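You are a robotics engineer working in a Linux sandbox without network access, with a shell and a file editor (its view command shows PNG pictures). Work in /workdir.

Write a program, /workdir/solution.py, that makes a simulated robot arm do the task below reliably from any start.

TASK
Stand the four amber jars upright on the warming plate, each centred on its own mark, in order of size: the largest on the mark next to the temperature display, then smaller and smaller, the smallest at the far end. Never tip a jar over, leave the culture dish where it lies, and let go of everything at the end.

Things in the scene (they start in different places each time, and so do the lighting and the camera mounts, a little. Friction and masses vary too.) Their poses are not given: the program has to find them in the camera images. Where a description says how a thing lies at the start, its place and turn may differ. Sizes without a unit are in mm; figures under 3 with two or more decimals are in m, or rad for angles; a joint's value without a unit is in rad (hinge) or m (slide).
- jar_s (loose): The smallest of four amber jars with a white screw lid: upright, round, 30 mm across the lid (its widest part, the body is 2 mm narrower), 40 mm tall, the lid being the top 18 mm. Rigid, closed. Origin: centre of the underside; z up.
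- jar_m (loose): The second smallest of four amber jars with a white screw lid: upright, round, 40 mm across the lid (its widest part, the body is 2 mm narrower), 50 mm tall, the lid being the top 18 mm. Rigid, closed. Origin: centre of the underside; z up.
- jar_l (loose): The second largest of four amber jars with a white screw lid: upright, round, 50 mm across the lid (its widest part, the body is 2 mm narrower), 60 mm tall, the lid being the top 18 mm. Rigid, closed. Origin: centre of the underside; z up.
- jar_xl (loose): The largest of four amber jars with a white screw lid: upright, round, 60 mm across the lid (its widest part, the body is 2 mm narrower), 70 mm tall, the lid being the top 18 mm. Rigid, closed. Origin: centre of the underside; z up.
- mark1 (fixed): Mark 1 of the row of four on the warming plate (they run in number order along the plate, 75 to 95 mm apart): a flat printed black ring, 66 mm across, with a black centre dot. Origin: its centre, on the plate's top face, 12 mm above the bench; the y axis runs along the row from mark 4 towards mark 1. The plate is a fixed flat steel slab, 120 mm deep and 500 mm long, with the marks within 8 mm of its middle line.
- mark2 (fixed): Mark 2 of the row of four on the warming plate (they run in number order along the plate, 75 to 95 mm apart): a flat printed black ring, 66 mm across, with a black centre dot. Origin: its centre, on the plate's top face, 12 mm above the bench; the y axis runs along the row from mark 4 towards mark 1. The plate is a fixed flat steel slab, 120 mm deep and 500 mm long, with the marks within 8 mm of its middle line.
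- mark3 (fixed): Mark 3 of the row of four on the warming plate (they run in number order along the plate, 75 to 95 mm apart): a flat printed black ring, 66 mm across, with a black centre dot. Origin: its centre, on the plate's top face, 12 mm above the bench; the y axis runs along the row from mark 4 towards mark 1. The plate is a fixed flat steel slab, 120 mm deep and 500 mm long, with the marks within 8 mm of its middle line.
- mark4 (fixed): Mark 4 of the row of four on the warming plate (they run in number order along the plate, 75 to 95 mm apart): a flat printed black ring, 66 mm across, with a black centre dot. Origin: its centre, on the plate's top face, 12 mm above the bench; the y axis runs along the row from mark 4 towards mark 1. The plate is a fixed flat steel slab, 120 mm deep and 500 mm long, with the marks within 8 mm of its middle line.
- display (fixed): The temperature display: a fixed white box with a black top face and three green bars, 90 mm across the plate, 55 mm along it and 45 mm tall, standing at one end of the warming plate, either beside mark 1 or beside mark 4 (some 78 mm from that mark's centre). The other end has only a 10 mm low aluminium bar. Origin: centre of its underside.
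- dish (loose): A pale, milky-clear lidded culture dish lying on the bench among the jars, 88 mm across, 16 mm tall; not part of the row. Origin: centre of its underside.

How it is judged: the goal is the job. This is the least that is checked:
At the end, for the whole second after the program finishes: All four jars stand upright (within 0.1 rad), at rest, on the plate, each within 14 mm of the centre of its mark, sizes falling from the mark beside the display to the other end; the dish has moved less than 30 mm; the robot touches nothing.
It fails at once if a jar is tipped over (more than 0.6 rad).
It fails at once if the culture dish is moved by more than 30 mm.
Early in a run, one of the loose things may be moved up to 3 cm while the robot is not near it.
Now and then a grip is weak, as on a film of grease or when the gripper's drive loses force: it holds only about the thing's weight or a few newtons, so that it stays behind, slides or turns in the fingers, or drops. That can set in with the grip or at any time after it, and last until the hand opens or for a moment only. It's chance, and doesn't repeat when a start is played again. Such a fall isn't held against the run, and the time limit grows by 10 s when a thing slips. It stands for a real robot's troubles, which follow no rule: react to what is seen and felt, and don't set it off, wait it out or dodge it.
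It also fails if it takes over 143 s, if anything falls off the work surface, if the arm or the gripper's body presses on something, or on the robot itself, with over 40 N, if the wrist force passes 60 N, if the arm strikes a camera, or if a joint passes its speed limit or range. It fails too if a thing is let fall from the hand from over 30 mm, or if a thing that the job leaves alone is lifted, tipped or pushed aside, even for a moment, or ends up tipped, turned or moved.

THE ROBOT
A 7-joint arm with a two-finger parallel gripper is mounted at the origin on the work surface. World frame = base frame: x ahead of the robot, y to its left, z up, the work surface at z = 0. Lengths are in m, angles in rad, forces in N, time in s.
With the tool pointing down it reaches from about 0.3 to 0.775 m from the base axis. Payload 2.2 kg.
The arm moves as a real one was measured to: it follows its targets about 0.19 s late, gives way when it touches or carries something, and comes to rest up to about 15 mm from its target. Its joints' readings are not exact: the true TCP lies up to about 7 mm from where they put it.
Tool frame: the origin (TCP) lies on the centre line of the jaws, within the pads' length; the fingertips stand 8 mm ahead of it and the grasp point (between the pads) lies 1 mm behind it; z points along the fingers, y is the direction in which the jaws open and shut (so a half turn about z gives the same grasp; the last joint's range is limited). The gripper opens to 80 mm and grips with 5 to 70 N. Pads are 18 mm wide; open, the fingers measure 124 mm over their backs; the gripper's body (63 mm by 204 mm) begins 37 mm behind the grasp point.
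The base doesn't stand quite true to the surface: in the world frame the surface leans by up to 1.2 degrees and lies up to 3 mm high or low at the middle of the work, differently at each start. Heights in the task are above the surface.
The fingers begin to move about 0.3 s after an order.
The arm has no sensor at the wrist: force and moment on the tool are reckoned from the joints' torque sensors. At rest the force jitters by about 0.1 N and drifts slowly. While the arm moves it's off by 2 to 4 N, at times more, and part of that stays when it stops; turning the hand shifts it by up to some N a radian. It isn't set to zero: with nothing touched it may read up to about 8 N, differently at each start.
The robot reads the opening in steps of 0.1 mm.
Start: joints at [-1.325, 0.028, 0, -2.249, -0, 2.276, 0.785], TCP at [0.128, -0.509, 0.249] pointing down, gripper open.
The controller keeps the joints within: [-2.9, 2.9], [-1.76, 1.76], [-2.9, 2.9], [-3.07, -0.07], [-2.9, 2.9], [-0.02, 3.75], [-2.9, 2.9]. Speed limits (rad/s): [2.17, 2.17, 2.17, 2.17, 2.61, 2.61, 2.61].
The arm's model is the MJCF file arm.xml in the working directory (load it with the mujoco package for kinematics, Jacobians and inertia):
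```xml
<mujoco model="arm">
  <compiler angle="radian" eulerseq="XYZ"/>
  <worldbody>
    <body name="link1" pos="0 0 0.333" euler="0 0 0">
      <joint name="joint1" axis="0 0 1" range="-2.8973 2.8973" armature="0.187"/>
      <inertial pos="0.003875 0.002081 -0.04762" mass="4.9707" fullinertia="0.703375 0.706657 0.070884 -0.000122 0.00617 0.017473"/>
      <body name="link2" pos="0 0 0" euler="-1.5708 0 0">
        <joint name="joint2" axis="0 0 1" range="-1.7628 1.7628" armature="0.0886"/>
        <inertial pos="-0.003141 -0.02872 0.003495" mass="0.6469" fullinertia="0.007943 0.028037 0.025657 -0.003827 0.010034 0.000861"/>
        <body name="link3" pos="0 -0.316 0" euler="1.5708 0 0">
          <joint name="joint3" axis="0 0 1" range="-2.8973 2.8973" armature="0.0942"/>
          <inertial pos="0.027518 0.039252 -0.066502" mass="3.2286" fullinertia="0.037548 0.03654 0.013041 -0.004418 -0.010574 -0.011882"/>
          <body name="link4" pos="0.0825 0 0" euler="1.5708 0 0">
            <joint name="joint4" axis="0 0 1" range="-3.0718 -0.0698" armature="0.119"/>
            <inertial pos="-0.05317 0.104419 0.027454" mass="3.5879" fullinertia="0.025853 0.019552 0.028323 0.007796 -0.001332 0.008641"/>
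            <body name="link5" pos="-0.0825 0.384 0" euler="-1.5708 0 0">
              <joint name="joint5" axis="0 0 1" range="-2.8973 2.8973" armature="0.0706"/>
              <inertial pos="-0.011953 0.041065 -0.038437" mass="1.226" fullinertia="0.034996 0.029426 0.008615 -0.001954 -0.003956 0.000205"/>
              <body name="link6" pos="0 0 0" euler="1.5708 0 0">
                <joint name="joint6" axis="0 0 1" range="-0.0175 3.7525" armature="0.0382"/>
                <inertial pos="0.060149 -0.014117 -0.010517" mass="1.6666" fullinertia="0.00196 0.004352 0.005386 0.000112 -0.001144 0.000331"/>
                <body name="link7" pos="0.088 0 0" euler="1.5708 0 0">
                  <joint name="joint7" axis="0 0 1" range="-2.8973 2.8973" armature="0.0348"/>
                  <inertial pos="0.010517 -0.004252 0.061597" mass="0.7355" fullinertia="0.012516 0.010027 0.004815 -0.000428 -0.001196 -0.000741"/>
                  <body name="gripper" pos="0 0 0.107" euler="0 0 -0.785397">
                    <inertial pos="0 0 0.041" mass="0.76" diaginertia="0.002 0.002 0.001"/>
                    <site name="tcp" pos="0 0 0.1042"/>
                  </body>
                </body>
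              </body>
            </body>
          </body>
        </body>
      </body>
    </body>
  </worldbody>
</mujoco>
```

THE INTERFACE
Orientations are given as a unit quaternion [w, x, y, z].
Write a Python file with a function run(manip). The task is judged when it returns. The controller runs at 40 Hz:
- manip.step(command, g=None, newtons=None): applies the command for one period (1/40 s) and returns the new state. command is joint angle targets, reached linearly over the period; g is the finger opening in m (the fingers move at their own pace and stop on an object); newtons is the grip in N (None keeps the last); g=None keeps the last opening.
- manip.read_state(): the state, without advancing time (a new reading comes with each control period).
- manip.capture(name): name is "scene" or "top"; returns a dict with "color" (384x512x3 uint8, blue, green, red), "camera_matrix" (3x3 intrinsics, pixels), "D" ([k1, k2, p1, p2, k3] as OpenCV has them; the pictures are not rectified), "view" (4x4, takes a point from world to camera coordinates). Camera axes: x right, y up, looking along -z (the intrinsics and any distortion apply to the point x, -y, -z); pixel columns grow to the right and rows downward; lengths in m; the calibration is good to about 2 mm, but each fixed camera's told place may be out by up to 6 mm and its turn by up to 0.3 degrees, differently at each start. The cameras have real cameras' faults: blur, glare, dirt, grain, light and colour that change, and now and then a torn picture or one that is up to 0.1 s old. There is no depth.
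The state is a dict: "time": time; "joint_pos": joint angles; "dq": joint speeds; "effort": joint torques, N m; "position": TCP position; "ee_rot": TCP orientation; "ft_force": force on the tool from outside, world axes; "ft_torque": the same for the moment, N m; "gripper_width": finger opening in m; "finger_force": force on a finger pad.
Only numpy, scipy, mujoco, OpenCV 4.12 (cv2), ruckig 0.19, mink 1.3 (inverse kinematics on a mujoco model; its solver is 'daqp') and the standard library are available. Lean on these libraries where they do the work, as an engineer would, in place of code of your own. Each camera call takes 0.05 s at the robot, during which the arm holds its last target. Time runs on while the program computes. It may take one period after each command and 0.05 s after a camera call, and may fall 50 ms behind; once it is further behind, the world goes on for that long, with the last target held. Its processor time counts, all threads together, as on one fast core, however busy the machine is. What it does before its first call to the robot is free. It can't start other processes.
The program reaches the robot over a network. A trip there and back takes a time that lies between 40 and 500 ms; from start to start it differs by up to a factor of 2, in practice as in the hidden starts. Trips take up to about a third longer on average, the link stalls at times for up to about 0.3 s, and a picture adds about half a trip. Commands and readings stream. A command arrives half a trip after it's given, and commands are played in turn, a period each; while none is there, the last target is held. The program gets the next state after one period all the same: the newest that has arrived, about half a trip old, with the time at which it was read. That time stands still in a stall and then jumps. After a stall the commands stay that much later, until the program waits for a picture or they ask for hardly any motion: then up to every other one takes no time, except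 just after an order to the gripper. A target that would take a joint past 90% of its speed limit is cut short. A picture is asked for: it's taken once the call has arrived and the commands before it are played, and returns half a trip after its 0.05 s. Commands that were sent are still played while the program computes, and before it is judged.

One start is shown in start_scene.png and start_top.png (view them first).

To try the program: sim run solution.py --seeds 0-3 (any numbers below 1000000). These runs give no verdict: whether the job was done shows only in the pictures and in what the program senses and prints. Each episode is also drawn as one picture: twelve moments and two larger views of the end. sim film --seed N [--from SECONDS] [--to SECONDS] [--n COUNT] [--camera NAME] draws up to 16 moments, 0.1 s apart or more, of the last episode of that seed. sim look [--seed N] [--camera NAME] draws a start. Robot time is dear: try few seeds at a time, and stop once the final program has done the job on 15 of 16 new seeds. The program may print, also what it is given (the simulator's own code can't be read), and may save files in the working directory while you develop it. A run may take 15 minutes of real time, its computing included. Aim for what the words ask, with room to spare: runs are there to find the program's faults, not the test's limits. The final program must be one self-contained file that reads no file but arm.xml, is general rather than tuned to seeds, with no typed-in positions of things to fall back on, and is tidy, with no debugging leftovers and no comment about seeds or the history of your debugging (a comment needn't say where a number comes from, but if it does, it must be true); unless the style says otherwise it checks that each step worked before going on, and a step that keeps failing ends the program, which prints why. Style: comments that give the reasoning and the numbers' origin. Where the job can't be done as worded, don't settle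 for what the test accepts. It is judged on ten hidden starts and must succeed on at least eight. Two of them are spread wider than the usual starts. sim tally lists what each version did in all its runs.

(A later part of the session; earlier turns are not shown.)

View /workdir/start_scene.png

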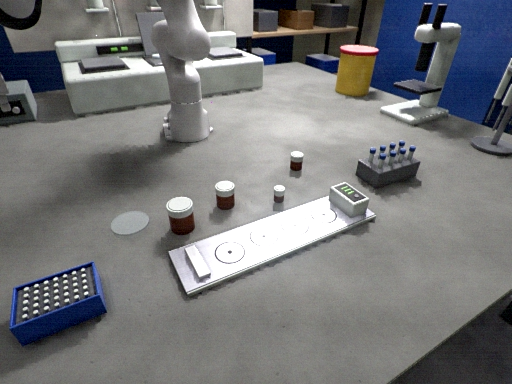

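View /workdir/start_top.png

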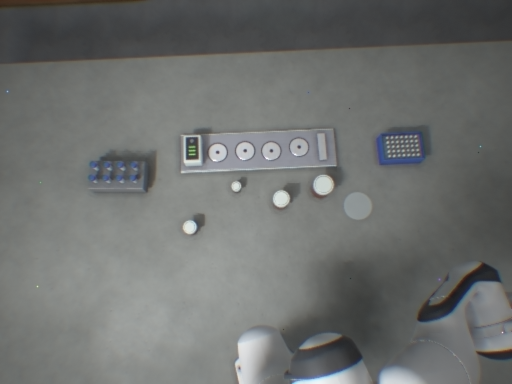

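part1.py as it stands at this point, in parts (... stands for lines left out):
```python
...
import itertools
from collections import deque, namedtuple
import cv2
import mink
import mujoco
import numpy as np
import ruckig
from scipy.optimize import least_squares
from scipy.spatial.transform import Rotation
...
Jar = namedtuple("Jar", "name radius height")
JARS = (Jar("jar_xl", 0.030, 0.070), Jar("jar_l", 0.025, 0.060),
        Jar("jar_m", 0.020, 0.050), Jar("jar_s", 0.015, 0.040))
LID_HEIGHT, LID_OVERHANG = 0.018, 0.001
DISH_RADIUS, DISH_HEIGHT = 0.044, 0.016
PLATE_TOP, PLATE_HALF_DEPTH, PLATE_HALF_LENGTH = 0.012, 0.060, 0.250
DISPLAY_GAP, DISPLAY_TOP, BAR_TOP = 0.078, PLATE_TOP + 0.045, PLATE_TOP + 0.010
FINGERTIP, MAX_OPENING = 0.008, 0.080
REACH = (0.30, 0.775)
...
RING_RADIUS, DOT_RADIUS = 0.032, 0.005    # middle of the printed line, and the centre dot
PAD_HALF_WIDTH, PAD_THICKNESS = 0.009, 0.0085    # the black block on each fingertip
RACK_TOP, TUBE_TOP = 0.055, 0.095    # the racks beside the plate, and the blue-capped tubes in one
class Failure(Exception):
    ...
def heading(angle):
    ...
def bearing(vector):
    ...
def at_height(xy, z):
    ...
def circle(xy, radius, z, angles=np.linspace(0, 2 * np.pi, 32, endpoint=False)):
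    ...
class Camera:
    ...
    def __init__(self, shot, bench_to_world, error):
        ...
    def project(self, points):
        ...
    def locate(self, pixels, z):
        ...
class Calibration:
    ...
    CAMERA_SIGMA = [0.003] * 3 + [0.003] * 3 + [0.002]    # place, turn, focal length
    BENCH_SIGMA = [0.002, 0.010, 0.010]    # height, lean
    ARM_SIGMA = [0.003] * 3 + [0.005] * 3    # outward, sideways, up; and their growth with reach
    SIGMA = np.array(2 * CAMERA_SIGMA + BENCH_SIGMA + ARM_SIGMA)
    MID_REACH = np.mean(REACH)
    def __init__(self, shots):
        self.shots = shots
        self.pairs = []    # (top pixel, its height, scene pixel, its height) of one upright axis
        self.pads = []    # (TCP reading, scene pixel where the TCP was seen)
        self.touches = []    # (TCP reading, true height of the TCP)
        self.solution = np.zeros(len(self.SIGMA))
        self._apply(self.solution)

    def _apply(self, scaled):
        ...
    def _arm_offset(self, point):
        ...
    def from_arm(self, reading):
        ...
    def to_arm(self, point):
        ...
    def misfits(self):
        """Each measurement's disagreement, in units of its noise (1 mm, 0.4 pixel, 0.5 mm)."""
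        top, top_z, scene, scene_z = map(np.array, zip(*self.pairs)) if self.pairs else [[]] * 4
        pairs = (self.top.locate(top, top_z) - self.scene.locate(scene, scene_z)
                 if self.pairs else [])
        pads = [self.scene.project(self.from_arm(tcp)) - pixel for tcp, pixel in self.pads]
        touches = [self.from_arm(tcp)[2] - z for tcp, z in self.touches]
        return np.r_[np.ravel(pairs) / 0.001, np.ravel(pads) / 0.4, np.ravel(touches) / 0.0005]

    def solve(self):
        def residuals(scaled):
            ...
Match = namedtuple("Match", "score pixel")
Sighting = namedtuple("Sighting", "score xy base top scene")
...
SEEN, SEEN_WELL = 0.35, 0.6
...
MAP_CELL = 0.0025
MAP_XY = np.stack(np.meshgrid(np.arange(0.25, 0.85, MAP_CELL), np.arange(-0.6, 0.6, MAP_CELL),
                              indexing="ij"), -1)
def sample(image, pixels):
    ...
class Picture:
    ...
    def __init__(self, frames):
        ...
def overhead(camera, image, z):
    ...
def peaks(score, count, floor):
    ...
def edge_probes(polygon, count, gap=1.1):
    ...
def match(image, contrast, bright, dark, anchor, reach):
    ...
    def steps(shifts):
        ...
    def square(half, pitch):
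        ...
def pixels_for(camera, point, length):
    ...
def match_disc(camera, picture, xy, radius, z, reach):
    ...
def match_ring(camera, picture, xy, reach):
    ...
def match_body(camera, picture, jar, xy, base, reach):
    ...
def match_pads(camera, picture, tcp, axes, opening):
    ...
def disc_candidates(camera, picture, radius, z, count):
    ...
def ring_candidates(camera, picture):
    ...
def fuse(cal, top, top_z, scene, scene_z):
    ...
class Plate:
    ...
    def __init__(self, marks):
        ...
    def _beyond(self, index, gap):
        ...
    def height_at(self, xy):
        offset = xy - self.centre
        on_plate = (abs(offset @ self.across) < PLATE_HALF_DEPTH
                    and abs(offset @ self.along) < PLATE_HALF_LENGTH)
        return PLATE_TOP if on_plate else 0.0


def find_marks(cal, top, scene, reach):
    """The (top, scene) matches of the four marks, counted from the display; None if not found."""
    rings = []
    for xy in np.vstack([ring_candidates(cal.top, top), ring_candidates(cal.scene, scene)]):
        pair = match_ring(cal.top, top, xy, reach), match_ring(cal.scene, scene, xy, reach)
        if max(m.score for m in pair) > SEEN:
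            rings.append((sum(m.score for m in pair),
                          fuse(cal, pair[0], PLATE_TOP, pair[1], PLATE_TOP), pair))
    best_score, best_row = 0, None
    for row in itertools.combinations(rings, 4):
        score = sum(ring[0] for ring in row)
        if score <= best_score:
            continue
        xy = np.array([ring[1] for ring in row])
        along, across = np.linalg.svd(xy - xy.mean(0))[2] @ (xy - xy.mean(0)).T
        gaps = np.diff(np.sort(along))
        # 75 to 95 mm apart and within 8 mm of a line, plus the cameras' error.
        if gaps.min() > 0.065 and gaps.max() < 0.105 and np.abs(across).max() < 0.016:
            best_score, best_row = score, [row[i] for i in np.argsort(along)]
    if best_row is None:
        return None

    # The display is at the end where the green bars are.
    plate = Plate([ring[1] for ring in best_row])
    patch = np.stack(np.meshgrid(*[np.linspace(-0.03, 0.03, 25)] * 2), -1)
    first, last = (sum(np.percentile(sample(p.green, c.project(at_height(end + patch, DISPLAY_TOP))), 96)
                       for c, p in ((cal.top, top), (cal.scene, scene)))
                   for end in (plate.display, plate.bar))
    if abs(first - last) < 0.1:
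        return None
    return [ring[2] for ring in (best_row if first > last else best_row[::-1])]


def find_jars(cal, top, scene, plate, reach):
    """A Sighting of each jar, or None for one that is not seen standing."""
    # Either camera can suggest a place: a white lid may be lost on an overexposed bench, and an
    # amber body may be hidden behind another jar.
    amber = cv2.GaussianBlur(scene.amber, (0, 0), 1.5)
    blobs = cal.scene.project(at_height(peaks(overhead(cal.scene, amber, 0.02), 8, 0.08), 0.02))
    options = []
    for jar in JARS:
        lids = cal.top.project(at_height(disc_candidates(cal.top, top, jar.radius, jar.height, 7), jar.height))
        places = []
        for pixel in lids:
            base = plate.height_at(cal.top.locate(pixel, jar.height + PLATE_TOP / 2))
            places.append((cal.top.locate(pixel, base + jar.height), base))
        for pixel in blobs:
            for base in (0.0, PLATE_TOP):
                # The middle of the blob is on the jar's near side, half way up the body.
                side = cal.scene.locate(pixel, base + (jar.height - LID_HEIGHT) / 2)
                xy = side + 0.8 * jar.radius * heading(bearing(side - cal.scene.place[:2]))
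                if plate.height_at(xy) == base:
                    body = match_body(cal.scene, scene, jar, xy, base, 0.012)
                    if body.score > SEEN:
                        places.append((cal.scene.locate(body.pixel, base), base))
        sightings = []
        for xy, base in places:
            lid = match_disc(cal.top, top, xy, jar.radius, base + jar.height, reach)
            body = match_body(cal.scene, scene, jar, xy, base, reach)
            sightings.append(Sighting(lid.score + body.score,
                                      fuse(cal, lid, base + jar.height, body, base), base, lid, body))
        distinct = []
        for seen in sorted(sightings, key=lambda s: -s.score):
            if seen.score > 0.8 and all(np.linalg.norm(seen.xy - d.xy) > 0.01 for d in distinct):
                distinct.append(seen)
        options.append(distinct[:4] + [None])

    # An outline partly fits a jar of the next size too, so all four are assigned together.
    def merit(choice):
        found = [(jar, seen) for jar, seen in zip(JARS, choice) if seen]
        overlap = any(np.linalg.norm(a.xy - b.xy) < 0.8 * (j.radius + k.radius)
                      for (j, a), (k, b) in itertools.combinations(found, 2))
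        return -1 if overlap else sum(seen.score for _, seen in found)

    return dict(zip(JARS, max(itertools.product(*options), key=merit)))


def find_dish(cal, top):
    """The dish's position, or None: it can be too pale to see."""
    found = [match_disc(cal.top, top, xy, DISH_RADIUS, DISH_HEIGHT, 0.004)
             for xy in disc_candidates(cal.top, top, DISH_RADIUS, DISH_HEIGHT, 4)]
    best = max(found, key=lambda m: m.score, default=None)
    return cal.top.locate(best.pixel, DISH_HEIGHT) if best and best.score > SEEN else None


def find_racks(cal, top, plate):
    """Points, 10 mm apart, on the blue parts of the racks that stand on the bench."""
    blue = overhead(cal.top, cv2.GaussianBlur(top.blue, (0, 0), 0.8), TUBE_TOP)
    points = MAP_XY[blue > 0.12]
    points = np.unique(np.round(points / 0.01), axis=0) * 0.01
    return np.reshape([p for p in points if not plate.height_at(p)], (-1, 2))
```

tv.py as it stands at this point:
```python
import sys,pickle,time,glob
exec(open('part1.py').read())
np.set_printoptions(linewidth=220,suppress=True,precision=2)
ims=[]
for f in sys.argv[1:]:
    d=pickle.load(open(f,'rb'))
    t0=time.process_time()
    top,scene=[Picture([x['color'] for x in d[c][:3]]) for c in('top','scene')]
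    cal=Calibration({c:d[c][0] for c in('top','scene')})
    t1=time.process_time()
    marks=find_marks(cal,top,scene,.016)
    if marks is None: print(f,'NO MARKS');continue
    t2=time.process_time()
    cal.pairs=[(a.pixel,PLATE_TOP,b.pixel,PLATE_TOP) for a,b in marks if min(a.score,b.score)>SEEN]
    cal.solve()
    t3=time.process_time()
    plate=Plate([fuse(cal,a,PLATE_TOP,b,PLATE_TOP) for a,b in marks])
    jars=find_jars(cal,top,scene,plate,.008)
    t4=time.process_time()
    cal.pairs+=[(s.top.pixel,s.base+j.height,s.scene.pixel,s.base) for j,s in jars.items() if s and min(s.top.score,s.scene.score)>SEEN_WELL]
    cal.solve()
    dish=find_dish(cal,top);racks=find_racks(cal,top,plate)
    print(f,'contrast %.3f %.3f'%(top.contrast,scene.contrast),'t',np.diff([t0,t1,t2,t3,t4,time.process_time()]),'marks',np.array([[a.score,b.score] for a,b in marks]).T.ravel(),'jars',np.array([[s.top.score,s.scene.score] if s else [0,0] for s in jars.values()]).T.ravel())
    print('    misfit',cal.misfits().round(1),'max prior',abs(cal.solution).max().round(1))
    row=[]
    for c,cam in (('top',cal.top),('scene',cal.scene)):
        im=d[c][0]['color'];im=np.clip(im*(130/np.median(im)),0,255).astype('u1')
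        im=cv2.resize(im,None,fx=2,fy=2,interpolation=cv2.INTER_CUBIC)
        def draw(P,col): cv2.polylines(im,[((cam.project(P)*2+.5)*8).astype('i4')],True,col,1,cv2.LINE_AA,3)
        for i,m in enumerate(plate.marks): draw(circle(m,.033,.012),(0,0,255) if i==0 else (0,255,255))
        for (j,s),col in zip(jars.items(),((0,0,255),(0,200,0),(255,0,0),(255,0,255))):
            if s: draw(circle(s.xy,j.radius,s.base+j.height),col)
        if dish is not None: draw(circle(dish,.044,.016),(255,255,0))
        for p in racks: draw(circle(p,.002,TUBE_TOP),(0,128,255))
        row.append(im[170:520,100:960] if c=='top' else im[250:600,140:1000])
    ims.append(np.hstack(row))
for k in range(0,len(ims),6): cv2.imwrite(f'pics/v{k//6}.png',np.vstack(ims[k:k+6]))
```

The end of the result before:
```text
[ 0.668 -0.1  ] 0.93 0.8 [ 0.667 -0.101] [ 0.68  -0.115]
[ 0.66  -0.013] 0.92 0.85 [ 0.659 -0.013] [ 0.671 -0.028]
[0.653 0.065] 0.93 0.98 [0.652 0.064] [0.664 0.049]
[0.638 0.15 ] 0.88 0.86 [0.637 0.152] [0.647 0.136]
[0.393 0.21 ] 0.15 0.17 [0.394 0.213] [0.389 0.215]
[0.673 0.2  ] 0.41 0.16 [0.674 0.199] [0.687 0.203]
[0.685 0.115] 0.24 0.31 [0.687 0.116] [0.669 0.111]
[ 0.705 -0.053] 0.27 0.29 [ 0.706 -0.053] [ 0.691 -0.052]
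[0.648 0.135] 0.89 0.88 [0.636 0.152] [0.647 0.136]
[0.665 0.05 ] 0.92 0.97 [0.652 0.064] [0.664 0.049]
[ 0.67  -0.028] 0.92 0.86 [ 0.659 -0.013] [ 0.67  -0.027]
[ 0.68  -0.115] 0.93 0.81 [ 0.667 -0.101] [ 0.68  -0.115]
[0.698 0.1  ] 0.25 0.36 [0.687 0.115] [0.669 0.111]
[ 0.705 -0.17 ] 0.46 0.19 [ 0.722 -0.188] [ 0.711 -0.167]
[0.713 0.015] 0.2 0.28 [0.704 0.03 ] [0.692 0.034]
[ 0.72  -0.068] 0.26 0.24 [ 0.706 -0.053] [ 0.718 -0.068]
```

```bash
cd /workdir; python - <<'E'
s=open('part1.py').read()
a=s.index('def find_marks'); b=s.index('    # The display is at the end where')
s=s[:a]+'''def find_row(camera, picture):
    """The best four rings that lie in a row, as (score, positions); (0, None) if there are none."""
    rings = [match_ring(camera, picture, xy, 0.004) for xy in ring_candidates(camera, picture)]
    best = 0, None
    for row in itertools.combinations([ring for ring in rings if ring.score > SEEN], 4):
        xy = camera.locate(np.array([ring.pixel for ring in row]), PLATE_TOP)
        along, across = np.linalg.svd(xy - xy.mean(0))[2] @ (xy - xy.mean(0)).T
        gaps, score = np.diff(np.sort(along)), sum(ring.score for ring in row)
        # 75 to 95 mm apart and within 8 mm of a line, plus the camera's error.
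        if score > best[0] and 0.068 < gaps.min() and gaps.max() < 0.102 and abs(across).max() < 0.014:
            best = score, xy[np.argsort(along)]
    return best


def find_marks(cal, top, scene):
    """The (top, scene) matches of the four marks, counted from the display; None if not found."""
    row = max(find_row(cal.top, top), find_row(cal.scene, scene), key=lambda found: found[0])[1]
    if row is None:
        return None
'''+s[b:]
s=s.replace("plate = Plate([ring[1] for ring in best_row])","plate = Plate(row)")
s=s.replace("""    return [ring[2] for ring in (best_row if first > last else best_row[::-1])]
""","""    # Until they are calibrated, the two cameras can disagree by over 20 mm.
    return [(match_ring(cal.top, top, xy, 0.028), match_ring(cal.scene, scene, xy, 0.028))
            for xy in (row if first > last else row[::-1])]
""")
a=s.index('def find_racks')
s=s[:a]+'''def find_racks(cal, top, plate):
    """Points, 10 mm apart, on the blue parts of the racks that stand on the bench."""
    blue = overhead(cal.top, cv2.GaussianBlur(top.blue, (0, 0), 0.8), TUBE_TOP)
    points = np.unique(np.round(MAP_XY[blue > 0.12] / 0.01), axis=0) * 0.01
    # A few points on their own are a colour fringe or a bad pixel, not a rack.
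    return np.reshape([p for p in points if not plate.height_at(p)
                       and (np.linalg.norm(points - p, axis=1) < 0.06).sum() >= 6], (-1, 2))
'''
s=s.replace('''        top, top_z, scene, scene_z = map(np.array, zip(*self.pairs)) if self.pairs else [[]] * 4
        pairs = (self.top.locate(top, top_z) - self.scene.locate(scene, scene_z)
                 if self.pairs else [])
''','''        pairs = []
        if self.pairs:
            top, top_z, scene, scene_z = map(np.array, zip(*self.pairs))
            pairs = self.top.locate(top, top_z) - self.scene.locate(scene, scene_z)
''')
open('part1.py','w').write(s)
E
sed -i 's/find_marks(cal,top,scene,.016)/find_marks(cal,top,scene)/' tv.py; OMP_NUM_THREADS=1 python tv.py data/g*.pkl | cut -c1-200 | head -8
cat > part2.py <<'E'


# =================================================================================================
# Planning
# =================================================================================================

GRASP_DEPTH = 0.011    # of the TCP below the top of the lid: the pads cover nearly all of its side
FINGER_ROOM = 0.013    # beside the lid, on each side, where the opening allows
TRAVEL_HEIGHT = 0.125    # of the TCP: the fingertips pass 20 mm above the tubes
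# Jars are carried low, so that one that is dropped lands on its foot. This is the lowest height of
# the foot at which a jar that has slid to the very end of the pads still clears the plate.
CARRY_HEIGHT = 0.038
WRIST_RANGE = 2.7    # of the last joint, with 0.2 rad to spare

Plan = namedtuple("Plan", "jar pick_yaw place_yaw clearance route carry_z")


def opening_for(jar):
    return min(MAX_OPENING, 2 * (jar.radius + FINGER_ROOM))


def hand_parts(opening, jar=None):
    """Rounded boxes, mirrored about the TCP: (half x, y from, y to, rounding, z of the underside)."""
    half = opening / 2
    parts = [(0.010, half, half + 0.014, 0, -FINGERTIP),    # fingertips
             (0.011, half, half + 0.022, 0, FINGERTIP),    # the fingers' backs
             (0.032, 0, 0.102, 0, 0.038)]    # the gripper's body
    if jar:
        parts.append((0, 0, 0, jar.radius, GRASP_DEPTH - jar.height))
    return np.array(parts)


def side_gaps(xy, yaw, parts, obstacles):
    """Level distance [..., part, obstacle] to upright cylinders given as (x, y, radius, top)."""
    offset = obstacles[:, :2] - np.asarray(xy)[..., None, :]
    c, s = np.cos(yaw)[..., None], np.sin(yaw)[..., None]
    x = np.abs(c * offset[..., 0] + s * offset[..., 1])[..., None, :]
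    y = np.abs(c * offset[..., 1] - s * offset[..., 0])[..., None, :]
    half_x, y_from, y_to, rounding, _ = parts.T[:, :, None]
    beyond = np.hypot(np.maximum(x - half_x, 0), np.maximum(np.maximum(y_from - y, y - y_to), 0))
    return beyond - rounding - obstacles[:, 2]


def clearance(point, yaws, parts, obstacles):
    """For each yaw, the least room around the hand as it comes straight down to the point."""
    above = point[2] + parts[:, 4:] - obstacles[:, 3]
    return np.maximum(side_gaps(point[:2], yaws, parts, obstacles), above).min((-2, -1))


def wrist_angle(xy, yaw):
    """The last joint's angle when the tool points down with its x axis at this yaw."""
    return bearing(xy) + np.pi / 4 - yaw


def equivalent_yaw(xy, yaw, wrist_now):
    """The yaw, give or take half turns, that needs the least turn of the wrist."""
    yaws = yaw + np.pi * np.arange(-2, 3)
    wrist = wrist_angle(xy, yaws)
    return yaws[np.argmin(np.abs(wrist - wrist_now) + 10 * (np.abs(wrist) > WRIST_RANGE))]


def bezier(controls, s):
    s = np.asarray(s, float)[..., None]
    return ((1 - s) ** [3, 2, 1, 0] * s ** [0, 1, 2, 3] * [1, 3, 3, 1]) @ controls


def plan_route(jar, start, goal, yaws, obstacles):
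    """A curve (Bezier control points) and a TCP height for the carry, round things rather than over."""
    chord = goal - start
    arm = 0.4 * max(np.linalg.norm(chord), 0.15)
    turns = bearing(chord) + np.radians([-120, -80, -40, 0, 40, 80, 120])
    routes = np.array([[start, start + chord / 3, goal - chord / 3, goal]]
                      + [[start, start + k * arm * heading(a), goal - k * arm * heading(b), goal]
                         for a in turns for b in turns for k in (1, 1.8)])
    s = np.linspace(0, 1, 31)
    xy = bezier(routes, s)
    near = np.linalg.norm(obstacles[:, None, :2] - xy.reshape(-1, 2)[::7], axis=2).min(1)
    obstacles = obstacles[near < 0.15]
    parts = hand_parts(2 * jar.radius, jar)
    gaps = side_gaps(xy, yaws[0] + s * (yaws[1] - yaws[0]), parts, obstacles)
    # Keep 15 mm away from everything, or as far as at the route's ends where that is less.
    passes_over = gaps.min(1) < np.minimum(0.016, np.minimum(gaps[:, 0], gaps[:, -1])) - 0.001
    # Under the jar, allow for its sliding in the fingers as over the plate.
    headroom = np.array([[0.012]] * 3 + [[CARRY_HEIGHT - PLATE_TOP]])
    z = np.where(passes_over, obstacles[:, 3] + headroom - parts[:, 4:], 0).max((1, 2), initial=0)
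    z = np.maximum(z, CARRY_HEIGHT - parts[-1, 4])
    reach = np.linalg.norm(xy, axis=2)
    cost = (np.linalg.norm(np.diff(xy, axis=1), axis=2).sum(1) + 6 * z
            + 0.15 * passes_over[:, -1].any(1)
            + 10 * (np.maximum(reach - REACH[1], 0) + np.maximum(REACH[0] - reach, 0)).max(1))
    return routes[cost.argmin()], z[cost.argmin()]


def plan_move(jar, pick, place, obstacles, broadside, wrist_now):
    """How to turn the hand at both ends of a jar's move, and the way between them."""
    yaws = np.arange(-np.pi, 1.6 * np.pi, np.radians(7.5))
    parts = hand_parts(opening_for(jar))
    rooms, costs = [], []
    for point in (pick, place):
        rooms.append(clearance(point, yaws, parts, obstacles))
        # Room counts up to 25 mm, and much more when it is under 8 mm.
        costs.append(np.maximum(0.025 - rooms[-1], 0) * 100 + np.maximum(0.008 - rooms[-1], 0) * 500
                     + 1000 * (np.abs(wrist_angle(point[:2], yaws)) > WRIST_RANGE))
    # Positions are surest across the scene camera's line of sight, so the jaws had best open that way.
    costs[0] += 0.3 * np.sin(yaws - broadside) ** 2 + 0.05 * np.abs(wrist_angle(pick[:2], yaws) - wrist_now)
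    total = costs[0][:, None] + costs[1] + 0.2 * np.abs(yaws[:, None] - yaws)
    i, j = np.unravel_index(total.argmin(), total.shape)
    route, carry_z = plan_route(jar, pick[:2], place[:2], yaws[[i, j]], obstacles)
    # The jar itself must fit on its mark: another may have been dropped there.
    on_mark = clearance(place, yaws[j], hand_parts(0, jar)[-1:], obstacles)
    return Plan(jar, yaws[i], yaws[j], min(rooms[0][i], rooms[1][j], on_mark), route, carry_z)


# =================================================================================================
# Arm
# =================================================================================================

DT = 1 / 40


def pointing_down(yaw):
    return Rotation.from_euler("xz", [np.pi, yaw])


class Arm:
    """Moves the downward-pointing tool along paths of (x, y, z, yaw), in the frame of its readings."""

    # The servo as a spring and damper in the joints plus one at the flange, with dry friction and a
    # small load it does not know of. Round numbers that fit logs of this arm's free motion. Adding
    # the deflection they cause to the targets keeps the hand on its path; an integrator does the rest.
    JOINT_SPRING = np.diag([40.0, 30, 50, 25, 35, 25, 10])
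    JOINT_DAMPER = np.diag([4.0, 6, 5, 5, 3, 2, 1])
    FLANGE_SPRING = np.diag([400.0] * 3 + [15] * 3)
    FLANGE_DAMPER = np.diag([37.0] * 3 + [2] * 3)
    FRICTION = np.array([0.9, 0.9, 0.0, 0.5, 0.0, 0.7, 0.38])    # joints 3 and 5 are not moved
    LOAD = 2.7

    def __init__(self, manip):
        self.model = mujoco.MjModel.from_xml_path("arm.xml")
        self.flange = self.model.body("gripper").id
        self.ik = mink.Configuration(self.model)
        self.tool_task = mink.FrameTask("tcp", "site", position_cost=1.0, orientation_cost=0.5)
        # The spare degree of freedom goes to keeping joint 3 at zero: the arm stays in one plane.
        self.posture_task = mink.PostureTask(self.model, cost=np.array([0, 0, 0.05, 0, 0, 0, 0]))
        self.posture_task.set_target(np.zeros(7))
        self.manip = manip
        self.state = manip.read_state()
        self.pose = np.r_[self.position, bearing(self.axes[:, 0])]
        self.ik.update(self.state["joint_pos"])
        self.joints = self._solve_ik(self.pose)
        self.speed, self.acceleration, self.sliding = np.zeros((3, 7))
        self.trim = np.zeros(6)
        self.still_for = np.zeros(4)
        self.opening, self.grip = MAX_OPENING, None
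        self.recent = deque([self.state], maxlen=8)

    @property
    def position(self):
        return np.array(self.state["position"])

    @property
    def axes(self):
        return Rotation.from_quat(self.state["ee_rot"], scalar_first=True).as_matrix()

    @property
    def wrist(self):
        return wrist_angle(self.pose[:2], self.pose[3])

    @property
    def lift_force(self):
        """Upward force on the tool, over the last 0.2 s; only changes in it mean anything."""
        return np.median([state["ft_force"][2] for state in self.recent])

    def error(self):
        turn = pointing_down(self.pose[3]) * Rotation.from_matrix(self.axes).inv()
        return np.r_[self.pose[:3] - self.position, turn.as_rotvec()]

    def _solve_ik(self, pose):
        quaternion = pointing_down(pose[3]).as_quat(scalar_first=True)
        self.tool_task.set_target(mink.SE3(np.r_[quaternion, pose[:3]]))
        for _ in range(3):
            velocity = mink.solve_ik(self.ik, [self.tool_task, self.posture_task], 1.0, "daqp", 1e-6)
            self.ik.integrate_inplace(velocity, 1.0)
        return self.ik.q

    def step(self, pose=None, integrate=True):
        """One control period towards the pose (by default the last one)."""
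        pose = self.pose if pose is None else np.array(pose, float)
        self.still_for = np.where(np.abs(pose - self.pose) > 1e-7, 0, self.still_for + DT)
        self.still_for[:2] = self.still_for[:2].min()
        self.pose = pose

        joints = self._solve_ik(pose)
        speed = (joints - self.joints) / DT
        self.acceleration += 0.5 * (np.clip((speed - self.speed) / DT, -4, 4) - self.acceleration)
        # Friction changes sides within a few mrad of a joint's turning back.
        self.sliding += (np.sign(speed) - self.sliding) * (1 - np.exp(-np.abs(speed) * DT / 0.002))
        self.joints, self.speed = joints, speed

        # Readings trail the targets, so an error counts only along axes that have come to rest.
        at_rest = (self.still_for > 0.3)[[0, 1, 2, 0, 0, 3]]
        if integrate and len(self.recent) > 1 and self.state["time"] > self.recent[-2]["time"]:
            limit = np.array([0.005] * 3 + [0.03] * 3)
            self.trim += 2.0 * DT * at_rest * np.clip(self.error(), -limit, limit)
            self.trim = np.clip(self.trim, -3 * limit, 3 * limit)
        self.trim *= np.where(at_rest, 1, 0.97)    # what friction called for no longer holds once moving

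        flange, tool, inertial = np.zeros((6, 7)), np.zeros((6, 7)), np.zeros(7)
        data = self.ik.data
        data.qpos[:] = joints
        mujoco.mj_forward(self.model, data)
        mujoco.mj_jacBody(self.model, data, flange[:3], flange[3:], self.flange)
        mujoco.mj_jacSite(self.model, data, tool[:3], tool[3:], 0)
        mujoco.mj_mulM(self.model, data, inertial, self.acceleration)
        torque = ((self.JOINT_DAMPER + flange.T @ self.FLANGE_DAMPER @ flange) @ speed + inertial
                  + self.FRICTION * self.sliding + self.LOAD * flange[2])
        deflection = np.linalg.solve(self.JOINT_SPRING + flange.T @ self.FLANGE_SPRING @ flange, torque)
        command = joints + deflection + np.linalg.pinv(tool) @ self.trim
        command = np.clip(command, *(self.model.jnt_range + [0.03, -0.03]).T)
        self.state = self.manip.step(command, self.opening, self.grip)
        self.recent.append(self.state)

    def wait(self, seconds, until=lambda: False, integrate=False):
        """Hold the pose; True as soon as `until` is met, False if the time runs out."""
        for _ in range(round(seconds / DT)):
            self.step(integrate=integrate)
            if until():
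                return True
        return False

    def at_rest(self):
        first = self.recent[0]
        return (self.still_for.min() > 0.3 and self.state["time"] - first["time"] > 0.1
                and np.linalg.norm(self.position - first["position"]) < 0.0005)

    def settle(self, tolerance):
        def there():
            error = self.error()
            return (np.linalg.norm(error[:2]) < tolerance and abs(error[2]) < 2 * tolerance
                    and np.linalg.norm(self.position - self.recent[-4]["position"]) < tolerance)

        if not self.wait(2.0, there, integrate=True) and np.linalg.norm(self.error()[:3]) > 0.006:
            raise Failure(f"the arm stays {1000 * np.linalg.norm(self.error()[:3]):.0f} mm from its target")

    def follow(self, path, length, speed, acceleration, stop=lambda: False, braking=None):
        """Run along path(0..1). Brakes and returns False if `stop` is met on the way."""
        generator = ruckig.Ruckig(1, DT)
        now, ahead = ruckig.InputParameter(1), ruckig.OutputParameter(1)
        length = max(length, 1e-4)
        now.current_position, now.target_position = [0.0], [length]
        now.max_velocity, now.max_acceleration, now.max_jerk = [speed], [acceleration], [5 * acceleration]
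        stopped, result = False, ruckig.Result.Working
        while result == ruckig.Result.Working:
            result = generator.update(now, ahead)
            ahead.pass_to_input(now)
            self.step(path(np.clip(ahead.new_position[0] / length, 0, 1)), integrate=not stopped)
            if not stopped and stop():
                stopped = True
                if not braking:
                    break
                now.control_interface = ruckig.ControlInterface.Velocity
                now.max_acceleration, now.max_jerk = [braking], [10 * braking]
        return not stopped

    def travel(self, point, yaw):
        """A fast move above everything, swinging round the base."""
        def polar(pose):
            return np.array([np.hypot(*pose[:2]), bearing(pose[:2]), pose[2], wrist_angle(pose[:2], pose[3])])

        start = polar(self.pose)
        change = polar(np.r_[point, yaw]) - start

        def path(s):
            reach, angle, z, wrist = start + s * change
            return np.r_[reach * heading(angle), z, angle + np.pi / 4 - wrist]

        # Turns count as arcs of 0.45 m (base) and 0.3 m (wrist): both stay under 2/3 of their speed limits.
        length = max(np.linalg.norm(change[:3] * [1, max(0.45, start[0] + change[0] / 2), 1]),
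                     0.3 * abs(change[3]))
        self.follow(path, length, 0.5, 0.9)

    def move_z(self, z, speed, stop=lambda: False):
        start = self.pose
        return self.follow(lambda s: start + [0, 0, s * (z - start[2]), 0], abs(z - start[2]),
                           speed, 0.4, stop)

    def lower(self, z, speed):
        """Go down to z. If something is in the way, rest lightly on it and return its TCP reading."""
        while True:
            free = self.lift_force
            # Moving alone shifts the force reading by up to 4 N.
            if self.move_z(z, speed, lambda: self.state["ft_force"][2] > free + 6):
                # The readings trail: a touch at the very end shows only now.
                if not self.wait(0.2, lambda: self.state["ft_force"][2] > free + 6, integrate=True):
                    return None
            self.wait(0.8, self.at_rest)
            # A real touch goes on pushing, and holds the arm back from its target.
            if self.lift_force > free + 3 and self.error()[2] < -0.0005:
                touch = self.position
                self.move_z(touch[2] - 0.001, 0.03)
                return touch

    def set_fingers(self, opening, grip=None):
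        self.opening, self.grip = opening, grip

    def fingers_still(self):
        widths = [state["gripper_width"] for state in self.recent]
        return np.ptp(widths) < 0.0003 and self.state["time"] - self.recent[0]["time"] > 0.1

    def capture(self, name, count=3):
        shots = [self.manip.capture(name) for _ in range(count)]
        self.state = self.manip.read_state()
        return shots


# =================================================================================================
# The job
# =================================================================================================

GRIP = 30    # N: many times a jar's weight
CENTRED = 0.005    # a jar seen further than this from its mark is put right
ATTEMPTS = 4    # for each jar
TIME_LIMIT = 143
MOVE_TIME = 23    # allowed for one jar's move and the look after it


def picture_of(shots):
    return Picture([shot["color"] for shot in shots])


class Job:
    def __init__(self, manip):
        self.arm = Arm(manip)
        # At the start the arm hides nothing from either camera, so it goes back there to look.
        self.lookout = self.arm.position
        self.cal = self.plate = self.racks = self.dish = None
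        self.jars = {}    # jar: (xy, height of its foot), as last seen or left
        self.unseen = set(JARS)    # jars not seen since the start, or since they were handled
        self.attempts = dict.fromkeys(JARS, 0)

    def say(self, text):
        print(f"{self.arm.state['time']:6.1f} s  {text}")

    # ---- Looking ----

    def survey(self):
        """Find the fixed things, and bring the two cameras into agreement."""
        for _ in range(4):
            shots = {name: self.arm.capture(name) for name in ("top", "scene")}
            top, scene = picture_of(shots["top"]), picture_of(shots["scene"])
            cal = self.cal = Calibration({name: frames[0] for name, frames in shots.items()})
            self.mark_matches = find_marks(cal, top, scene)
            if self.mark_matches:
                break
            self.arm.wait(1.0)    # the light may change
        else:
            raise Failure("could not find the four marks and the display")
        cal.pairs += [(a.pixel, PLATE_TOP, b.pixel, PLATE_TOP) for a, b in self.mark_matches
                      if min(a.score, b.score) > SEEN_WELL]
        self.recalibrate()
        self.update(top, scene, learn=True)
        return scene

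    def recalibrate(self):
        self.cal.solve()
        self.plate = Plate([fuse(self.cal, a, PLATE_TOP, b, PLATE_TOP) for a, b in self.mark_matches])

    def update(self, top, scene, learn=False):
        """Find the loose things. With `learn`, the jars also refine the calibration."""
        cal = self.cal
        # The search is wider while the cameras have not yet been matched up.
        found = find_jars(cal, top, scene, self.plate, 0.008 if len(cal.pairs) >= 2 else 0.02)
        found = {jar: seen for jar, seen in found.items() if seen}
        if learn:
            cal.pairs += [(s.top.pixel, s.base + jar.height, s.scene.pixel, s.base)
                          for jar, s in found.items() if min(s.top.score, s.scene.score) > SEEN_WELL]
            self.recalibrate()
        for jar, seen in found.items():
            self.jars[jar] = fuse(cal, seen.top, seen.base + jar.height, seen.scene, seen.base), seen.base
            self.unseen.discard(jar)
        dish = find_dish(cal, top)
        self.dish = self.dish if dish is None else dish
        self.racks = find_racks(cal, top, self.plate)

    def look(self, learn=False):
        """Swing the arm out of the way and find the loose things again."""
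        self.arm.travel(self.lookout, bearing(self.lookout[:2]) + np.pi / 4 - self.arm.wrist)
        for _ in range(3):
            self.update(picture_of(self.arm.capture("top")), picture_of(self.arm.capture("scene")), learn)
            if not self.unseen:
                break
            learn = False

    # ---- Tying the arm to the cameras ----

    def broadside(self, xy):
        """The yaw at which the hand shows its side to the scene camera."""
        return bearing(self.cal.scene.place[:2] - xy)

    def show_pads(self, near, scene):
        """Hold the open fingers near this place and note where the scene camera sees them."""
        arm, cal = self.arm, self.cal
        # The pads are measured best against plain, bright bench.
        spots = near + 0.02 * np.array(list(itertools.product(range(-3, 4), repeat=2)))
        spots = spots[np.abs(np.linalg.norm(spots, axis=1) - cal.MID_REACH) < 0.2]
        across = (MAX_OPENING + PAD_THICKNESS) / 2 * heading(self.broadside(spots) + np.pi / 2)
        behind = cal.scene.project(at_height([spots - across, spots + across], TRAVEL_HEIGHT))
        darkest, brightest = (f(scene.grey, np.ones((15, 15))) for f in (cv2.erode, cv2.dilate))
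        clutter = sample((brightest - darkest) / brightest.clip(0.1), behind).sum(0)
        xy = spots[np.argmin(clutter + 3 * np.linalg.norm(spots - near, axis=1))]

        arm.travel(cal.to_arm(at_height(xy, TRAVEL_HEIGHT)), equivalent_yaw(xy, self.broadside(xy), arm.wrist))
        arm.wait(2.0, lambda: arm.at_rest() and arm.fingers_still())
        picture = picture_of(arm.capture("scene"))
        pads = match_pads(cal.scene, picture, cal.from_arm(arm.position), arm.axes, arm.state["gripper_width"])
        if pads.score > SEEN_WELL:
            cal.pads.append((arm.position, pads.pixel))

    def touch_plate(self):
        """Feel the plate's height, which fixes the one direction the scene camera cannot tell."""
        arm, cal, xy = self.arm, self.cal, self.plate.centre
        # Lengthwise over the middle of the plate, the gripper's body is clear of jars and display.
        yaw = equivalent_yaw(xy, bearing(self.plate.across), arm.wrist)
        x, y, z = cal.to_arm(at_height(xy, PLATE_TOP + FINGERTIP))
        arm.set_fingers(0.01)
        arm.travel([x, y, z + TRAVEL_HEIGHT - 0.02], yaw)
        # So far the height is known to about 15 mm.
        touch = arm.lower(z + 0.022, 0.10)
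        if touch is None:
            touch = arm.lower(z - 0.025, 0.02)
        arm.set_fingers(MAX_OPENING)
        arm.move_z(z + TRAVEL_HEIGHT - 0.02, 0.15)
        if touch is None or abs(touch[2] - z) > 0.02:
            raise Failure("did not feel the plate where the cameras put it")
        cal.touches.append((touch, PLATE_TOP + FINGERTIP))

    def calibrate_arm(self, scene):
        if not self.jars:
            raise Failure("could not find any jar")
        places = sorted((xy for xy, _ in self.jars.values()), key=lambda xy: xy[1])
        self.show_pads(places[-1], scene)
        self.show_pads(self.plate.centre, scene)
        self.touch_plate()
        self.show_pads(places[0], scene)
        for spare in places[1:-1] + [np.mean(places, axis=0)]:
            if len(self.cal.pads) < 2:
                self.show_pads(spare, scene)
        if not self.cal.pads:
            raise Failure("the scene camera does not see the finger pads")
        self.recalibrate()

    # ---- Moving a jar ----

    def mark_of(self, jar):
        return self.plate.marks[JARS.index(jar)]

    def miss(self, jar):
        return np.linalg.norm(self.jars[jar][0] - self.mark_of(jar))

    def obstacles(self, without):
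        """Everything but one jar, as upright cylinders (x, y, radius, top)."""
        plate = self.plate
        found = [(*xy, jar.radius, base + jar.height) for jar, (xy, base) in self.jars.items() if jar != without]
        if self.dish is not None:
            found.append((*self.dish, DISH_RADIUS, DISH_HEIGHT))
        for u in np.linspace(-0.035, 0.035, 6):
            found += [(*plate.display + u * plate.across + v * plate.along, 0.016, DISPLAY_TOP)
                      for v in (-0.017, 0, 0.017)]
            found.append((*plate.bar + u * plate.across, 0.02, BAR_TOP))
        # Any blue may be a tube's cap, with its grey rack standing out some 20 mm around it.
        found += [(*xy, radius, top) for xy in self.racks for radius, top in ((0.003, TUBE_TOP), (0.02, RACK_TOP))]
        return np.array(found)

    def grasp_points(self, jar):
        xy, base = self.jars[jar]
        above_foot = jar.height - GRASP_DEPTH
        return at_height(xy, base + above_foot), at_height(self.mark_of(jar), PLATE_TOP + above_foot)

    def choose(self, jars):
        """The largest jar that has room: the hand then passes above the smaller ones left."""
        plans = []
        for jar in jars:
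            pick, place = self.grasp_points(jar)
            plans.append(plan_move(jar, pick, place, self.obstacles(jar), self.broadside(pick[:2]), self.arm.wrist))
            if plans[-1].clearance > 0.007:
                break
        best = max(plans, key=lambda plan: plan.clearance)
        # The racks are drawn up to 10 mm too large, so a small overlap is worth a guarded try.
        if best.clearance < -0.010:
            raise Failure(f"no room for the hand to move {best.jar.name}")
        return best

    def has_moved(self, jar):
        """Whether the scene camera now clearly sees the jar away from where it was found."""
        xy, base = self.jars[jar]
        camera, scene = self.cal.scene, picture_of(self.arm.capture("scene", 1))
        there, anywhere = (match_body(camera, scene, jar, xy, base, reach) for reach in (0.002, 0.03))
        now = camera.locate(anywhere.pixel, base)
        is_other = any(np.linalg.norm(now - other) < k.radius for k, (other, _) in self.jars.items() if k != jar)
        return (anywhere.score > max(SEEN_WELL, there.score + 0.15) and not is_other
                and np.linalg.norm(now - xy) > 0.005)

    def let_go(self, jar):
        arm, opening = self.arm, opening_for(jar)
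        arm.set_fingers(opening, GRIP)
        if not arm.wait(3.0, lambda: arm.state["gripper_width"] > opening - 0.002):
            raise Failure("the gripper does not open")

    def withdraw(self):
        """Straight up, slowly until the fingers are clear of the lid."""
        arm = self.arm
        top = self.cal.to_arm(at_height(arm.pose[:2], TRAVEL_HEIGHT))[2]
        if top > arm.pose[2]:
            arm.move_z(top, 0.10)

    def move(self, plan):
        """One try at taking a jar to its mark. Returns what went wrong, if anything."""
        arm, cal, jar = self.arm, self.cal, plan.jar
        pick, place = self.grasp_points(jar)
        grasp = cal.to_arm(pick)

        arm.set_fingers(opening_for(jar), GRIP)
        arm.travel(grasp + [0, 0, TRAVEL_HEIGHT - pick[2]], plan.pick_yaw)
        arm.settle(0.002)
        if self.has_moved(jar):
            return "it is no longer where it was seen"
        self.unseen.add(jar)
        if arm.lower(grasp[2], 0.06) is not None:
            return "the hand met something on the way down"
        arm.settle(0.0015)

        arm.set_fingers(0.0, GRIP)
        arm.wait(2.5, lambda: arm.state["finger_force"] > GRIP / 2 and arm.fingers_still())
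        width, force = arm.state["gripper_width"], arm.state["finger_force"]
        if abs(width - 2 * jar.radius) > 0.003 or force < GRIP / 2:
            self.let_go(jar)
            return f"poor grip ({1000 * width:.1f} mm, {force:.0f} N)"

        def lost():
            return arm.state["gripper_width"] < width - 0.003

        def carry(s):
            return np.r_[cal.to_arm(at_height(bezier(plan.route, s), plan.carry_z)),
                         plan.pick_yaw + s * (plan.place_yaw - plan.pick_yaw)]

        start = arm.pose
        arm.follow(lambda s: start + s * (carry(0) - start), plan.carry_z - pick[2], 0.08, 0.4)
        if arm.wait(0.2, lost):
            return "it slipped out of the fingers on lifting"
        pace = np.diff(bezier(plan.route, np.linspace(0, 1, 21)), axis=0) * 20
        length = max(np.linalg.norm(pace, axis=1).max(), 0.15 * abs(plan.place_yaw - plan.pick_yaw))
        if arm.follow(carry, length, 0.2, 0.4, lost, braking=0.8):
            arm.settle(0.0015)
        if lost():
            return "it slipped out of the fingers on the way"

        # The jar may have slid down in the fingers, so the plate is felt for all along the last stretch.
        self.jars[jar] = place[:2], PLATE_TOP
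        z = cal.to_arm(place)[2]
        touch = arm.lower(z + 0.03, 0.08) if arm.pose[2] > z + 0.04 else None
        if touch is None:
            touch = arm.lower(z - 0.012, 0.03)
        if lost():
            return "it slipped out of the fingers over the mark"
        self.let_go(jar)
        return "did not feel it reach the plate" if touch is None else None

    def run(self):
        self.calibrate_arm(self.survey())
        self.look(learn=True)
        while True:
            waiting = [jar for jar in JARS if jar not in self.unseen and self.miss(jar) > CENTRED]
            open_to_try = [jar for jar in waiting if self.attempts[jar] < ATTEMPTS]
            if not open_to_try:
                break
            if self.arm.state["time"] > TIME_LIMIT - MOVE_TIME:
                raise Failure(f"no time left to move {', '.join(jar.name for jar in waiting)}")
            # Jars still on the bench come before those that only need centring.
            plan = self.choose([jar for jar in open_to_try if self.miss(jar) > 2 * CENTRED] or open_to_try)
            self.attempts[plan.jar] += 1
            trouble = self.move(plan)
            self.withdraw()
            self.look()
            self.say(f"{plan.jar.name}: " + (f"{trouble}; " if trouble else "")
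                     + ("not seen standing" if plan.jar in self.unseen
                        else f"seen {1000 * self.miss(plan.jar):.1f} mm from its mark"))
        if self.unseen:
            raise Failure(f"not seen standing: {', '.join(jar.name for jar in self.unseen)}")
        if waiting:
            raise Failure(f"not on its mark after {ATTEMPTS} tries: {', '.join(jar.name for jar in waiting)}")
        self.say("done; distances from the marks, largest jar first: "
                 + ", ".join(f"{1000 * self.miss(jar):.1f}" for jar in JARS) + " mm")


def run(manip):
    job = Job(manip)
    try:
        job.run()
    except Failure as reason:
        job.say(f"stopped: {reason}")
E
cat > dbg_tail.py <<'E'


import pickle as _pk, time as _tm
_LOG=[];_PICS=[]
np.set_printoptions(linewidth=200,suppress=True,precision=1)
def _wrap(cls,name,after):
    f=getattr(cls,name)
    def g(self,*a,**k):
        r=f(self,*a,**k); after(self,r,*a,**k); return r
    setattr(cls,name,g)
_wrap(Arm,'step',lambda s,r,*a,**k:_LOG.append((s.state,s.pose.copy(),s.trim.copy(),s.error(),s.opening)))
_wrap(Arm,'capture',lambda s,r,n,*a:_PICS.append((n,s.state,r)))
_wrap(Job,'calibrate_arm',lambda s,r,*a:s.say(f'cal pads {len(s.cal.pads)} misfit {s.cal.misfits()[-7:]} arm {s.cal.arm_error*1e3} maxprior {abs(s.cal.solution).max():.1f}'))
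_wrap(Job,'choose',lambda s,p,*a:s.say(f'  plan {p.jar.name} at {s.jars[p.jar][0]*1e3} yaw {p.pick_yaw:.2f}->{p.place_yaw:.2f} clear {p.clearance*1e3:.0f} foot {(p.carry_z-p.jar.height+GRASP_DEPTH)*1e3:.0f} dish {None if s.dish is None else s.dish*1e3}'))
_wrap(Arm,'lower',lambda s,r,z,v:r is not None and print(f'          touch {(r[2]-z)*1e3:.1f} above limit, err {s.error()[:3]*1e3} w {s.state["gripper_width"]*1e3:.1f}'))
def run(manip):
    job = Job(manip)
    try:
        job.run()
    except Failure as reason:
        job.say(f"stopped: {reason}")
    finally:
        if job.plate: print({j.name:(job.jars[j][0]-job.mark_of(j))*1e3 for j in job.jars})
        _pk.dump((_LOG,_PICS),open(f'/workdir/data/r{_tm.time_ns()}.pkl','wb'))
E
cat > mk.sh <<'E'
cat part1.py part2.py > solution.py; cat solution.py dbg_tail.py > dbg.py
E
cat > go.sh <<'E'
# usage: go.sh seed...
sh mk.sh
for s in "$@"; do sim run dbg.py --seeds $s; mv data/r1????????*.pkl data/run$s.pkl; done
E
time sh go.sh 0
```

```text
data/g00.pkl contrast 0.046 0.078 t [0.05 0.06 0.02 0.13 0.03] marks [0.79 0.9  0.9  0.9  0.77 0.98 0.93 0.85] jars [1.   1.   1.   1.   0.94 0.58 0.64 0.5 ]
    misfit [ 0.6 -0.3  0.1 -0.3 -0.2 -0.1 -0.1  0.2  0.3  0.6 -0.5 -0.1] max prior 1.3
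data/g01.pkl contrast 0.050 0.056 t [0.04 0.05 0.02 0.11 0.04] marks [0.88 0.93 0.92 0.93 0.86 0.97 0.86 0.8 ] jars [1.   1.   1.   1.   0.66 0.35 0.77 0.42]
    misfit [-0.3  1.  -0.6 -0.3  0.7 -0.   0.2 -0.2 -0.4  0.7  0.2 -0.7] max prior 1.2
data/g02.pkl contrast 0.059 0.055 t [0.03 0.05 0.02 0.12 0.04] marks [0.89 0.86 0.87 0.88 0.83 0.85 0.95 0.95] jars [1.   1.   1.   1.   0.92 0.93 0.92 0.29]
    misfit [ 0.2  0.3  0.   0.7  0.3 -0.3  0.1 -0.3  0.4 -0.5 -0.5 -0.  -0.4  0.1] max prior 1.5
data/g03.pkl contrast 0.049 0.053 t [0.03 0.05 0.02 0.12 0.04] marks [0.94 0.98 0.99 0.98 0.67 0.63 0.65 0.48] jars [1.   1.   1.   1.   0.84 0.94 0.95 0.9 ]
    misfit [ 1.4 -1.4 -0.1  0.   0.5  0.4  0.5  0.2  1.1 -2.7 -1.9  0.4 -2.2  0.6 -0.6  0.5] max prior 1.2
seed 0: ran (81.38 s, 1.42 s of it while the program computed)
  peaks (forces smoothed over 0.04 s; joint_speed as a share of its limit): {'wrist_N': 6.79, 'joint_speed': 0.47}
  printed:
              touch 28.8 above limit, err [-0.8 -0.2 -1.1] w 9.9
      13.5 s  cal pads 3 misfit [ 0.   0.   0.1 -0.2 -0.1  0.5  0.3] arm [-2.7 -0.3 -2.3  0.4 -0.1 -1.6] maxprior 1.3
      16.0 s    plan jar_xl at [ 435.7 -244.8] yaw -0.39->-1.57 clear 15 foot 38 dish [439.1 223.1]
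              touch 11.9 above limit, err [-2.5 -1.1 -1.1] w 59.5
      33.9 s  jar_xl: seen 1.1 mm from its mark
      33.9 s    plan jar_l at [456.3 -13.6] yaw -0.92->-1.70 clear 22 foot 38 dish [439.1 223.1]
              touch 11.0 above limit, err [-1.2  0.4 -1. ] w 49.4
      48.4 s  jar_l: seen 1.4 mm from its mark
      48.4 s    plan jar_m at [491.9 -68.1] yaw -0.52->-1.18 clear 27 foot 38 dish [439.1 223.1]
              touch 11.4 above limit, err [-1.6  0.6 -1.1] w 39.5
      62.9 s  jar_m: seen 1.4 mm from its mark
      62.9 s    plan jar_s at [464.3  60.7] yaw -0.92->-1.44 clear 25 foot 38 dish [439.1 223.1]
              touch 10.6 above limit, err [-1.8  0.7 -1.1] w 29.4
      79.8 s  jar_s: seen 2.8 mm from its mark
      79.8 s  done; distances from the marks, largest jar first: 1.1, 1.4, 1.3, 2.8 mm
    {'jar_xl': array([-0.5, -1. ]), 'jar_l': array([0.2, 1.4]), 'jar_m': array([-1.3, -0.1]), 'jar_s': array([-0.7,  2.7])}
seed 0 drawn, picture: /workdir/pics/film_19_0.png
1 run

real	0m39.327s
user	0m0.034s
sys	0m0.006s
```

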